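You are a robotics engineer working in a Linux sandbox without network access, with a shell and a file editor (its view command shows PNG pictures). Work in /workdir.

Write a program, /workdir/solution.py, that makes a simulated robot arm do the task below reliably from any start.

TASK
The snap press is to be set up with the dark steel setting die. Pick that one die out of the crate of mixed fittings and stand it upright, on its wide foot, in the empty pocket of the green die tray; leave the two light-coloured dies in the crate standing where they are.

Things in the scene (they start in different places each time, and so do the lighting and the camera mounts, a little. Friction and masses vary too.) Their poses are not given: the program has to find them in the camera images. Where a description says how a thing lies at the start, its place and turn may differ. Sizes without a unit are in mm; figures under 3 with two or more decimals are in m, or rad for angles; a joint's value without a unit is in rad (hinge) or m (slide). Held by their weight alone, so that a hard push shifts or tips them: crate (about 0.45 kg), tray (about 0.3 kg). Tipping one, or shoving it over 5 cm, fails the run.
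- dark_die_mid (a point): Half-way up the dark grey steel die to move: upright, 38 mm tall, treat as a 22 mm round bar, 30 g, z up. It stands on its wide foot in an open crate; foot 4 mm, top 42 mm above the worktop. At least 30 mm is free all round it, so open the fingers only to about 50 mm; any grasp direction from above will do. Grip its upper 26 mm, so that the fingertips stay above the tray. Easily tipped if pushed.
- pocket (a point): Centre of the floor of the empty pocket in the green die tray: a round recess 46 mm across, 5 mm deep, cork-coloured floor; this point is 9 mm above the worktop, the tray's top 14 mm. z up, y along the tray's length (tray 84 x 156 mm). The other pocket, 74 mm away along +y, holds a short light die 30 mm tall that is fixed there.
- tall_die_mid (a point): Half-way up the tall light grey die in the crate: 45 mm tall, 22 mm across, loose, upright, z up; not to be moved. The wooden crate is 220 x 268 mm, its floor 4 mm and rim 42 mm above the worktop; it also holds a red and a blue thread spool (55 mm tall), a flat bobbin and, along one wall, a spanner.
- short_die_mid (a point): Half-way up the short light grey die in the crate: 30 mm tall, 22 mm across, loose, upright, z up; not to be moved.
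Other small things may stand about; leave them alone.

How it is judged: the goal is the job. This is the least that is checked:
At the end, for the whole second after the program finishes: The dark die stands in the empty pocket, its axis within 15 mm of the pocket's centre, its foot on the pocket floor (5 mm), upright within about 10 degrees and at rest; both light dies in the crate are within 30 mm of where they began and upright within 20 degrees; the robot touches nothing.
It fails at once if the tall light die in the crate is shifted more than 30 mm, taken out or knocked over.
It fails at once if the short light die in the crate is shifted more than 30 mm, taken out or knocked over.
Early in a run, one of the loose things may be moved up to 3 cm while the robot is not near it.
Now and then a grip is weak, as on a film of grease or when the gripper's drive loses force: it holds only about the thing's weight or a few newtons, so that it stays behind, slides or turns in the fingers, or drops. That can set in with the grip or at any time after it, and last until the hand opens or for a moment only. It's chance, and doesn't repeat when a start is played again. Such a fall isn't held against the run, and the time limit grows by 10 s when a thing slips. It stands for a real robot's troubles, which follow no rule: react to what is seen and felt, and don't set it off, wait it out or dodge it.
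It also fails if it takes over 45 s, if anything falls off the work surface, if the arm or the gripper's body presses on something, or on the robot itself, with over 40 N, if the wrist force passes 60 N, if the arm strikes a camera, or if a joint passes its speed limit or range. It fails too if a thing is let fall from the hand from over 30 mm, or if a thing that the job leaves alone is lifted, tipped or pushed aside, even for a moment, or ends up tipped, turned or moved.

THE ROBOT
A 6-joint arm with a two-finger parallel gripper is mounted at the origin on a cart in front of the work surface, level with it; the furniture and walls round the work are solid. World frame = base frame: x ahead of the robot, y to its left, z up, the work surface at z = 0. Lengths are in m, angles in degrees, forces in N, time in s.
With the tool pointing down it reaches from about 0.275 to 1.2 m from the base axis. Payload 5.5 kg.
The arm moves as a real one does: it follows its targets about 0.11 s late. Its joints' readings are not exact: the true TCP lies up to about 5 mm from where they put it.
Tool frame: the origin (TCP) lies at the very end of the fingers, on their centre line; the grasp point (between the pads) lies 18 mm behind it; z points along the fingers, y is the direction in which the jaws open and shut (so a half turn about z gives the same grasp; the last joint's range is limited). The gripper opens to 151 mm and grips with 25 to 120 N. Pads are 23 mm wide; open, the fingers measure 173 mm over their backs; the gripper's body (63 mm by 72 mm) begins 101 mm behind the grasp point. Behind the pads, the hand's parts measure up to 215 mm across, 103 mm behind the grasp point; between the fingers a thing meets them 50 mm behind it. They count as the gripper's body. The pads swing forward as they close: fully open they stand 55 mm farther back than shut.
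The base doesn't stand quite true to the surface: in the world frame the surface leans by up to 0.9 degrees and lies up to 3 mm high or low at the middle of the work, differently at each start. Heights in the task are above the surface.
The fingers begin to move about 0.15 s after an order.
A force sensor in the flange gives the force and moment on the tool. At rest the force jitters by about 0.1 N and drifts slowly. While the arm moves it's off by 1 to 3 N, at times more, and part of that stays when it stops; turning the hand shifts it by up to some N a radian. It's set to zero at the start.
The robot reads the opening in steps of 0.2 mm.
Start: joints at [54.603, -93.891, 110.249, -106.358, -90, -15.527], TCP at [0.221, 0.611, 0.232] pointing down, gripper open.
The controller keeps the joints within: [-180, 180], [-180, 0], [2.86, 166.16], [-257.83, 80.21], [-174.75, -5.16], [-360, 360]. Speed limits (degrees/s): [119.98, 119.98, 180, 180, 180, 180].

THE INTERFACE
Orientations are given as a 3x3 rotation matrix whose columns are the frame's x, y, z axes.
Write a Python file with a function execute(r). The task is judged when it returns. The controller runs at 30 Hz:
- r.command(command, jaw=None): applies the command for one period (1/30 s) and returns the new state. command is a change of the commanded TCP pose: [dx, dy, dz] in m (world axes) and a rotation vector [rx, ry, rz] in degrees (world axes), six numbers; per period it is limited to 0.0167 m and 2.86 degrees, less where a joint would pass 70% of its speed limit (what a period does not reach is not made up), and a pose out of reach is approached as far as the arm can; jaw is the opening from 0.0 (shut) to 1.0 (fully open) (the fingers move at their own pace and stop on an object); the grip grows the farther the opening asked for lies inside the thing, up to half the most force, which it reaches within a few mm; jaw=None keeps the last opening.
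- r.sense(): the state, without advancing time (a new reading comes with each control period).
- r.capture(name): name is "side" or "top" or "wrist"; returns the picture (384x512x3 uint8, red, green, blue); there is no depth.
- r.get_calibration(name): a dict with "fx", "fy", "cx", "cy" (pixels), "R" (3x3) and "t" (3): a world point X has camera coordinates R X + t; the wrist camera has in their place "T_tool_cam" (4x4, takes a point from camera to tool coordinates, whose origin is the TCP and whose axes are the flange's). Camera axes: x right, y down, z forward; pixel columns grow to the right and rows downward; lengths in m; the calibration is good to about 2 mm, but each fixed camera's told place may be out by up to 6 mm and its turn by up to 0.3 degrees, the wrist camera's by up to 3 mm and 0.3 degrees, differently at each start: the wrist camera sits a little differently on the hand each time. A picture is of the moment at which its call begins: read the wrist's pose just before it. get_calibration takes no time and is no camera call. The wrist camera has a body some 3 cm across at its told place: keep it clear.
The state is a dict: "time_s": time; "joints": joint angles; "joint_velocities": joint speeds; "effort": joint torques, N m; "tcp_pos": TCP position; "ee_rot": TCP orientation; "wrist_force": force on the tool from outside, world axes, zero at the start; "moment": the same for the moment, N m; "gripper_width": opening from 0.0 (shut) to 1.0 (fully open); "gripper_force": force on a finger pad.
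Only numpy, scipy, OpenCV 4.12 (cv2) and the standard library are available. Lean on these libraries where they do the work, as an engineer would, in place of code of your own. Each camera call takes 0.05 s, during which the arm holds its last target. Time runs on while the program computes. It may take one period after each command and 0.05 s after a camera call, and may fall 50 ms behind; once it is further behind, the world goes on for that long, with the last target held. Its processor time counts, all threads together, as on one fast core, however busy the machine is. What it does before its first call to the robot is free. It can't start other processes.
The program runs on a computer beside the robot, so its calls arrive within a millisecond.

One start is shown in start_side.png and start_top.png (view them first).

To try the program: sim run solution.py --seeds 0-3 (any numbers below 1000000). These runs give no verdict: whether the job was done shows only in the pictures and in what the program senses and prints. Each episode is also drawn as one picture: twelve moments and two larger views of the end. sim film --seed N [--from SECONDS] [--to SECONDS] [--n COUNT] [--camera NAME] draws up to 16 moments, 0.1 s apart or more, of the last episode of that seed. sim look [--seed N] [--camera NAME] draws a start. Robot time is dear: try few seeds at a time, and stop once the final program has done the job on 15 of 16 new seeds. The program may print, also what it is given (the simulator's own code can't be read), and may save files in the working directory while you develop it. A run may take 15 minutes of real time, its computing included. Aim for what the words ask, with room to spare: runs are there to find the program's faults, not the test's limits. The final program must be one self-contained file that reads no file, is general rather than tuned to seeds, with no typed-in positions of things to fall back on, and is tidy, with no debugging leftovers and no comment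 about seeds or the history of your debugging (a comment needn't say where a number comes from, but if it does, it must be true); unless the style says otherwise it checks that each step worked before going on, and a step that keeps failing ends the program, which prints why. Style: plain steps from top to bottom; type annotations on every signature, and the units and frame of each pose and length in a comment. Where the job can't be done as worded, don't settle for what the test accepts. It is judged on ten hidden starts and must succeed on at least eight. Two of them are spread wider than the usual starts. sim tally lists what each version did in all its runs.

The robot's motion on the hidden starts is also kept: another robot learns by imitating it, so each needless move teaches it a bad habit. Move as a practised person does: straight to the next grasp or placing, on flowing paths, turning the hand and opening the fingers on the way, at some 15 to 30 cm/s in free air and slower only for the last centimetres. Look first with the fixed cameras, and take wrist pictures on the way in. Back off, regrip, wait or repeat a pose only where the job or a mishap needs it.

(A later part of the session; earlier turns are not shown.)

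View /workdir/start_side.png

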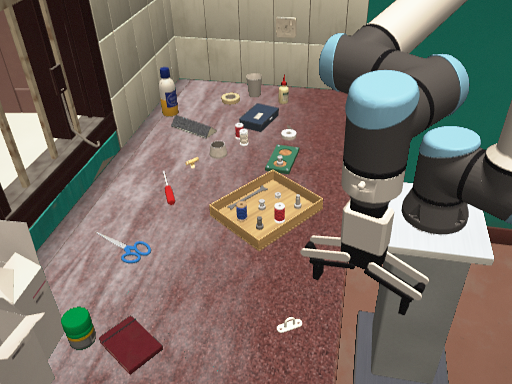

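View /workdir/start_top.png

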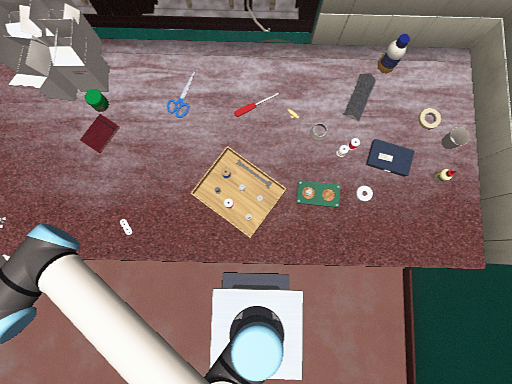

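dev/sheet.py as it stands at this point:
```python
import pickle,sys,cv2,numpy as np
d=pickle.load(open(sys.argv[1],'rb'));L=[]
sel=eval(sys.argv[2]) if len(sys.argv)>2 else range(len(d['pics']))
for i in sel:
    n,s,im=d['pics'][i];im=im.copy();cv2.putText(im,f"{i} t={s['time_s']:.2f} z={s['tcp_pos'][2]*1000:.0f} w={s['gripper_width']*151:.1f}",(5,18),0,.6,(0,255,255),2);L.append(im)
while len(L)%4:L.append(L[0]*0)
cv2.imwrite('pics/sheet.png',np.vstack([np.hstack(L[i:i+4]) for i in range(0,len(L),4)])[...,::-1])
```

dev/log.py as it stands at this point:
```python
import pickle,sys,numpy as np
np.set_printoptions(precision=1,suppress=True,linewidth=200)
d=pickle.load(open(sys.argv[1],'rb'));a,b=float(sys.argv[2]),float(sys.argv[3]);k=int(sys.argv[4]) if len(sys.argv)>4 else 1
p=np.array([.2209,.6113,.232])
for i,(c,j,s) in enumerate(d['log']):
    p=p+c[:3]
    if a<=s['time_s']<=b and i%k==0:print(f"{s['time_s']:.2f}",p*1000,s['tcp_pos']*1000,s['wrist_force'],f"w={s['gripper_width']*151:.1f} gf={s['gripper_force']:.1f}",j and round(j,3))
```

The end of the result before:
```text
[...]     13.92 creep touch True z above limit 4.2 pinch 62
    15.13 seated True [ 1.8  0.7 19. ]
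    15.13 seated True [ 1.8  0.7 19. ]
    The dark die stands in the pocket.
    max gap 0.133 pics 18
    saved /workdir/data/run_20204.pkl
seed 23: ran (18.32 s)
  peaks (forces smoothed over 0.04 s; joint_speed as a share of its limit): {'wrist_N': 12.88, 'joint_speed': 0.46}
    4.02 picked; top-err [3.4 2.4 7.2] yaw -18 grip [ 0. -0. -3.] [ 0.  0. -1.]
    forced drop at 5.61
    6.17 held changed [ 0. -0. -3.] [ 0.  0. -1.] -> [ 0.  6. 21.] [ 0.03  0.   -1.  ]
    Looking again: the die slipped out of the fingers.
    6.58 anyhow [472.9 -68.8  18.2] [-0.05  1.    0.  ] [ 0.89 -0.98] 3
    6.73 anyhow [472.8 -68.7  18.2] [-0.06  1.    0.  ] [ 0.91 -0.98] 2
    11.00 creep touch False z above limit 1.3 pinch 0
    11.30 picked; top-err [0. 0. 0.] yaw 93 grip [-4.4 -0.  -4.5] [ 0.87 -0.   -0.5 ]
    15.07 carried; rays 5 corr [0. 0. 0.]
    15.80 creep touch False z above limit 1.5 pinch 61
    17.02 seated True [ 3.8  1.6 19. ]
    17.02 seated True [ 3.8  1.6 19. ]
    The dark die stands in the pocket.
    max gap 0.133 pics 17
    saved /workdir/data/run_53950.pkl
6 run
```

```bash
cd /workdir; python3 dev/sheet.py data/run_70263.pkl "range(9,13)"; cp pics/sheet.png pics/a.png;python3 dev/sheet.py data/run_21156.pkl "range(6,10)";cp pics/sheet.png pics/b.png;python3 dev/sheet.py data/run_93587.pkl "range(5,17)"; python3 -c "
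import cv2,numpy as np;cv2.imwrite('pics/sheet.png',np.vstack([cv2.imread('pics/%s.png'%n) for n in('a','b','sheet')]))"; python3 dev/log.py data/run_93587.pkl 9 14 4; python3 dev/log.py data/run_20204.pkl 8.8 10.3 2
```

View /workdir/pics/sheet.png

```text
9.07 [489.  170.8  10. ] [489.5 170.9  10.9] [-1.2 -1.9 -0.1] w=40.1 gf=0.0 0.066
9.20 [489.  170.8  10. ] [489.  170.8  10. ] [-0.9 -1.5 -0.2] w=38.5 gf=0.0 0.066
9.33 [489.  170.8  10.6] [489.6 170.7  10.4] [ 0.5 -3.   7.6] w=22.8 gf=59.8 0.066
9.47 [489.  170.8  19.6] [489.1 171.   12.3] [ 0.1 -1.  -2. ] w=22.4 gf=60.5 0.066
9.60 [489.  170.8  41.1] [488.6 170.8  24.2] [-0.6 -1.6 -6.8] w=21.7 gf=61.3 0.066
9.73 [489.1 169.6  70.5] [488.6 170.7  48.3] [-1.5 -0.3 -6.3] w=21.7 gf=64.8 0.066
9.87 [489.7 163.8  87.3] [489.4 168.4  74.3] [-1.  -0.6 -6.5] w=21.7 gf=72.6 0.066
10.00 [490.7 152.6  91. ] [490.2 161.3  88.1] [-0.9 -0.9 -3.5] w=21.5 gf=60.1 0.066
10.13 [492.1 139.2  91. ] [491.1 149.4  90.7] [-2.9 -2.4 -3.3] w=21.5 gf=60.8 0.066
10.27 [493.4 125.7  91. ] [492.  136.   90.8] [-2.7 -2.8 -3.1] w=21.5 gf=59.8 0.066
10.40 [494.7 112.3  91. ] [493.3 122.6  90.8] [-1.9 -1.8 -3.3] w=21.5 gf=60.0 0.066
10.53 [496.   98.8  91. ] [494.6 109.2  90.8] [-2.  -2.2 -3.3] w=21.2 gf=60.2 0.066
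10.67 [497.3  85.4  91. ] [495.9  95.8  90.7] [-1.5 -1.2 -2.5] w=21.0 gf=59.9 0.066
10.80 [498.6  71.9  91. ] [497.2  82.3  90.7] [-2.1 -1.5 -1.7] w=21.0 gf=60.0 0.066
10.93 [499.9  58.5  91. ] [498.5  68.9  90.7] [-3.  -1.2 -2.3] w=20.8 gf=60.2 0.066
11.07 [501.2  45.   91. ] [499.8  55.5  90.6] [-2.1 -1.8 -2.6] w=20.6 gf=60.1 0.066
11.20 [502.5  31.6  91. ] [501.1  42.2  90.6] [-1.9 -1.4 -2.9] w=20.6 gf=60.1 0.066
11.33 [503.8  18.1  91. ] [502.4  28.7  90.6] [-1.9 -1.9 -2.2] w=20.6 gf=60.1 0.066
11.47 [505.1   4.7  91. ] [503.7  15.2  90.6] [-3.2 -0.6 -2.4] w=20.4 gf=60.2 0.066
11.60 [506.4  -8.8  91. ] [505.1   1.8  90.6] [-2.3  0.2 -0.8] w=20.4 gf=60.1 0.066
11.73 [507.7 -22.2  91. ] [506.4 -11.7  90.7] [-2.8 -1.6 -1.6] w=20.4 gf=60.3 0.066
11.87 [509.  -35.7  91. ] [507.8 -25.1  90.7] [-2.9 -1.7 -0.8] w=20.4 gf=60.1 0.066
12.00 [510.3 -49.1  91. ] [509.1 -38.5  90.8] [-3.3 -0.6  0.2] w=20.4 gf=60.3 0.066
12.13 [511.6 -62.6  91. ] [510.5 -52.   90.9] [-2.8 -1.6  0.9] w=20.4 gf=60.7 0.066
12.27 [512.9 -76.   91. ] [511.8 -65.5  90.8] [-3.8 -1.4 -0.2] w=20.4 gf=62.5 0.066
12.40 [514.2 -89.4  91. ] [513.2 -78.9  90.9] [-2.7 -1.6  0.4] w=20.4 gf=64.3 0.066
12.53 [ 515.5 -102.9   91. ] [514.6 -92.4  90.9] [-4.2 -1.1  0.6] w=20.4 gf=66.6 0.066
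12.67 [ 516.8 -116.3   91. ] [ 516.  -105.8   91. ] [-4.3  0.2  2.1] w=20.4 gf=71.0 0.066
12.85 [ 518.1 -129.6   90.7] [ 518.3 -123.5   91.2] [-1.  -4.7  3.4] w=20.4 gf=72.7 0.066
12.98 [ 519.1 -142.    89.3] [ 519.  -132.6   90.6] [-1.1  5.6  4.9] w=20.4 gf=88.7 0.066
13.12 [ 520.3 -155.1   88.7] [ 520.5 -144.6   89.4] [ 3.4 11.   5.7] w=20.6 gf=130.6 0.066
13.30 [ 521.1 -167.4   89.3] [ 522.6 -159.1   89.2] [ 5.5 14.4 10.3] w=20.6 gf=172.9 0.066
13.43 [ 522.  -179.9   90. ] [ 523.3 -170.    90.1] [ 7.9 13.2  6.5] w=20.6 gf=189.3 0.066
13.62 [ 522.3 -192.1   91.5] [ 522.8 -184.1   90.4] [-7.8  3.2 -0.2] w=20.4 gf=87.9 0.066
13.80 [ 522.4 -199.9   84.8] [ 522.9 -197.1   88.1] [-1.9 -2.5  2.9] w=20.4 gf=95.4 0.066
13.93 [ 522.9 -201.1   83.4] [ 522.8 -200.7   84.2] [-3.3  1.   8.9] w=20.4 gf=96.3 0.066
8.82 [ 643.8 -111.5   31.6] [ 646.1 -116.9   42.1] [2.5 3.8 0.7] w=40.1 gf=0.0 0.265
8.88 [ 642.6 -108.9   26.8] [ 644.5 -113.2   35.1] [1.9 3.3 1.6] w=40.1 gf=0.0 0.265
8.95 [ 641.8 -107.1   23.2] [ 643.2 -110.3   29.5] [2.8 4.  0.8] w=40.1 gf=0.0 0.265
9.02 [ 641.3 -105.9   21.1] [ 642.2 -108.1   25.3] [1.9 4.5 0.6] w=40.1 gf=0.0 0.265
9.08 [ 641.  -105.4   20. ] [ 641.5 -106.5   22.4] [1.7 3.8 0.7] w=40.1 gf=0.0 0.265
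9.15 [ 640.8 -104.9   19.1] [ 641.1 -105.6   20.7] [1.8 4.4 1.3] w=40.1 gf=0.0 0.265
9.22 [ 640.6 -104.4   18.3] [ 640.9 -105.1   19.6] [2.1 4.  1.7] w=40.1 gf=0.0 0.265
9.28 [ 640.4 -104.    17.4] [ 640.7 -104.6   18.7] [2.  3.4 1.5] w=40.1 gf=0.0 0.265
9.35 [ 640.2 -103.5   16.5] [ 640.5 -104.2   17.9] [2.2 3.4 1.3] w=40.1 gf=0.0 0.265
9.42 [ 640.  -103.1   15.7] [ 640.3 -103.8   17. ] [2.2 3.6 1.6] w=40.1 gf=0.0 0.265
9.48 [ 639.8 -102.6   14.8] [ 640.1 -103.3   16.1] [2.4 3.8 1.7] w=40.1 gf=0.0 0.265
9.55 [ 639.6 -102.2   13.9] [ 639.9 -102.9   15.3] [2.3 3.1 2.8] w=40.1 gf=0.9 0.265
9.62 [ 639.5 -101.9   14.9] [ 640.  -102.6   14.7] [ 0.5  0.7 17.1] w=40.1 gf=7.8 0.265
9.68 [ 639.6 -102.2   15.5] [ 640.  -102.5   15. ] [1.9 2.3 7.9] w=40.1 gf=3.3 0.265
9.75 [ 640.  -103.1   17.1] [ 639.9 -102.4   15.5] [1.6 3.2 2. ] w=40.1 gf=0.3 0.265
9.82 [ 640.4 -103.9   18.7] [ 639.8 -102.8   16.4] [1.4 3.8 1. ] w=40.1 gf=0.0 0.265
9.88 [ 640.5 -104.2   19.3] [ 640.2 -103.5   17.8] [2.  3.7 1.7] w=40.1 gf=0.0 0.265
9.95 [ 640.5 -104.2   19.3] [ 640.5 -104.    18.8] [1.9 3.6 1.4] w=40.1 gf=0.0 0.066
10.02 [ 640.5 -104.2   19.3] [ 640.6 -104.2   19.2] [2.1 3.6 1.2] w=40.1 gf=0.0 0.066
10.08 [ 640.5 -104.2   19.3] [ 640.6 -104.2   19.3] [2.  3.9 0.9] w=33.6 gf=0.0 0.066
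10.15 [ 640.5 -104.2   19.3] [ 640.6 -104.2   19.3] [3.2 4.1 0.9] w=23.0 gf=0.1 0.066
10.22 [ 640.5 -104.2   19.3] [ 640.9 -104.4   19.8] [ 1.3  4.7 12.9] w=16.2 gf=61.5 0.066
10.28 [ 640.5 -104.2   20.9] [ 641.  -104.3   19.9] [2.  3.8 8.8] w=16.2 gf=61.3 0.066
```

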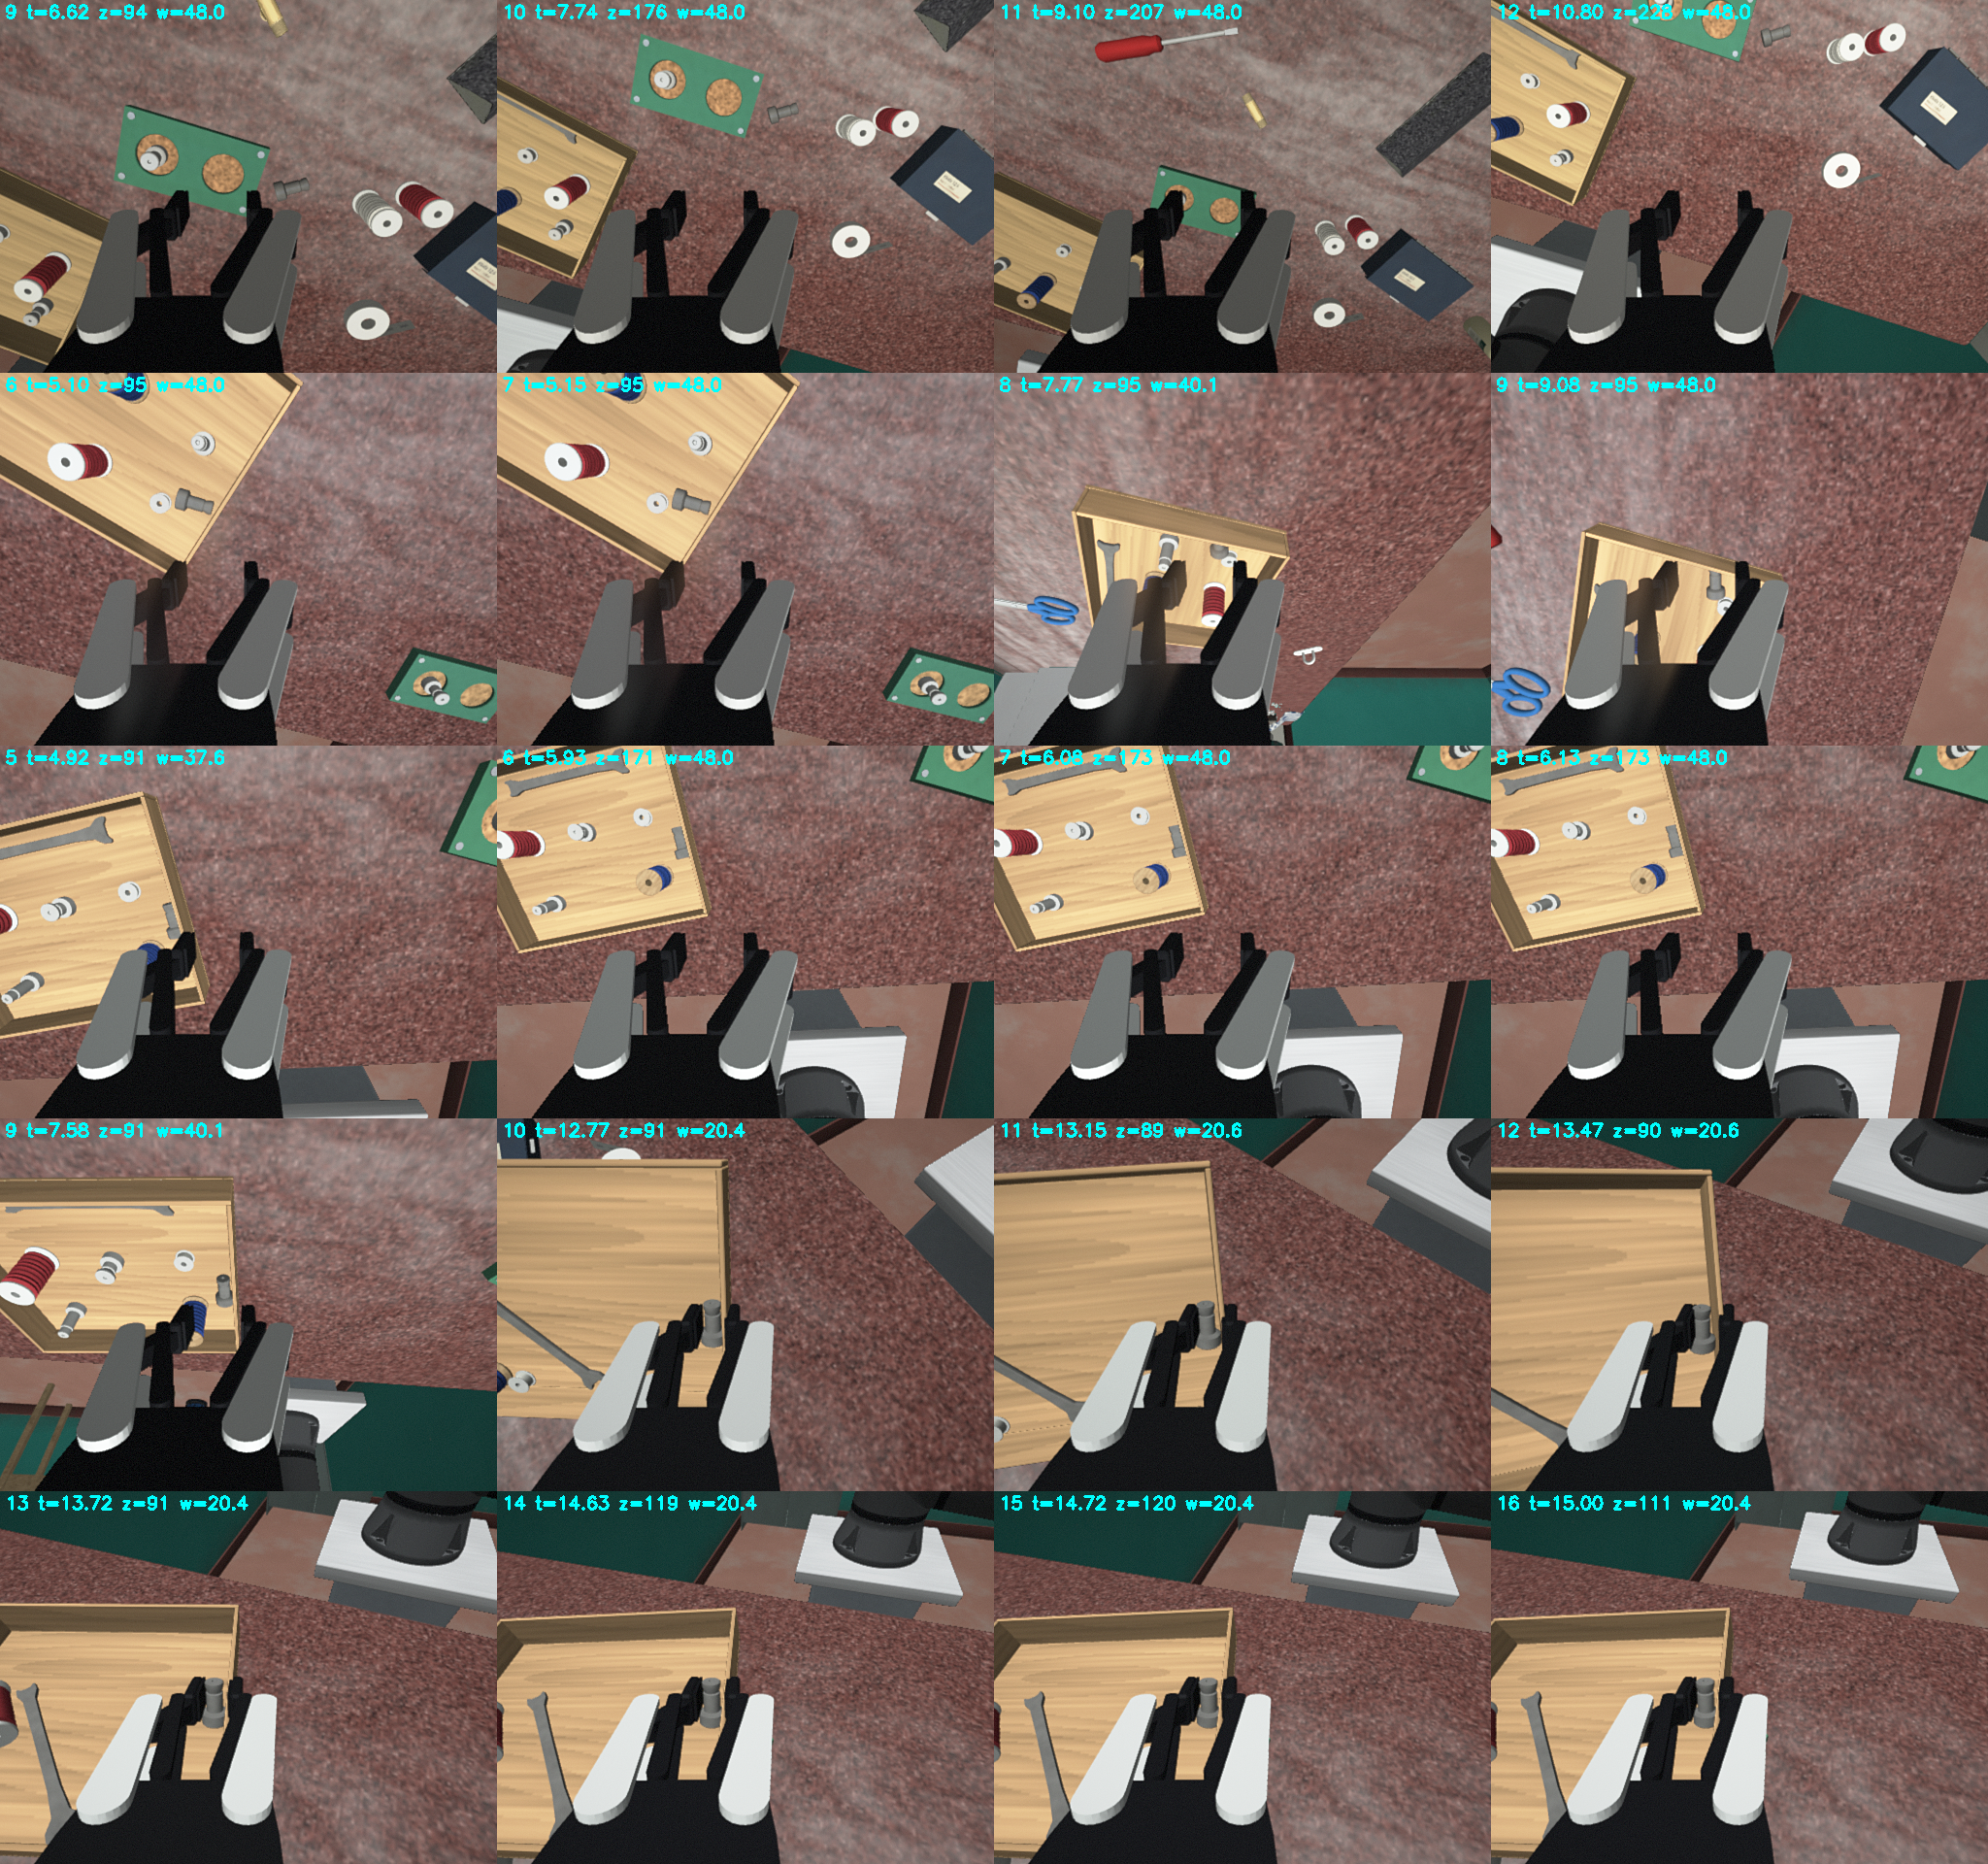

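```bash
cd /workdir; cat > dev/m4.py <<'E'
exec(open('dev/m2.py').read().split('L=[]')[0])
rows=[]
for f,i in(('70263',9),('70263',10),('20204',9),('21156',6)):
    d=pickle.load(open(f'data/run_{f}.pkl','rb'));im=d['pics'][i][2].astype(np.float32)
    y,p,g=s.tints(cv2.GaussianBlur(im,(3,3),.6));y2,p2,g2=s.tints(cv2.GaussianBlur(im,(0,0),1.2))
    if i==9 and f=='70263':print(im[190:196,292:310].mean((0,1)),p[190:196,292:310].mean(),p[190:196,292:310].std(),im[150:175,290:330].mean((0,1)),p[150:175,290:330].mean(),p[150:175,290:330].std())
    bg=cv2.medianBlur(np.clip(p*400,0,255).astype(np.uint8),51)/400
    lim=np.where(bg>.025,np.clip(.55*bg,.03,.10),.10)
    e=np.clip(3*(1-np.maximum.reduce([y/.16,-y/.12,p/lim,g/.14])),-1,1)
    rows.append(np.hstack([im,np.dstack([s.greyness(im)*127+127]*3),np.dstack([e*127+127]*3)]))
cv2.imwrite('pics/sheet.png',np.vstack(rows)[...,::-1].astype(np.uint8))
E
python3 dev/m4.py
```

View /workdir/pics/sheet.png

```text
[105.32407 104.49074  99.62037] -0.030198177 0.0072593247 [130.826 110.447 103.799] 0.097952545 0.022837766
```

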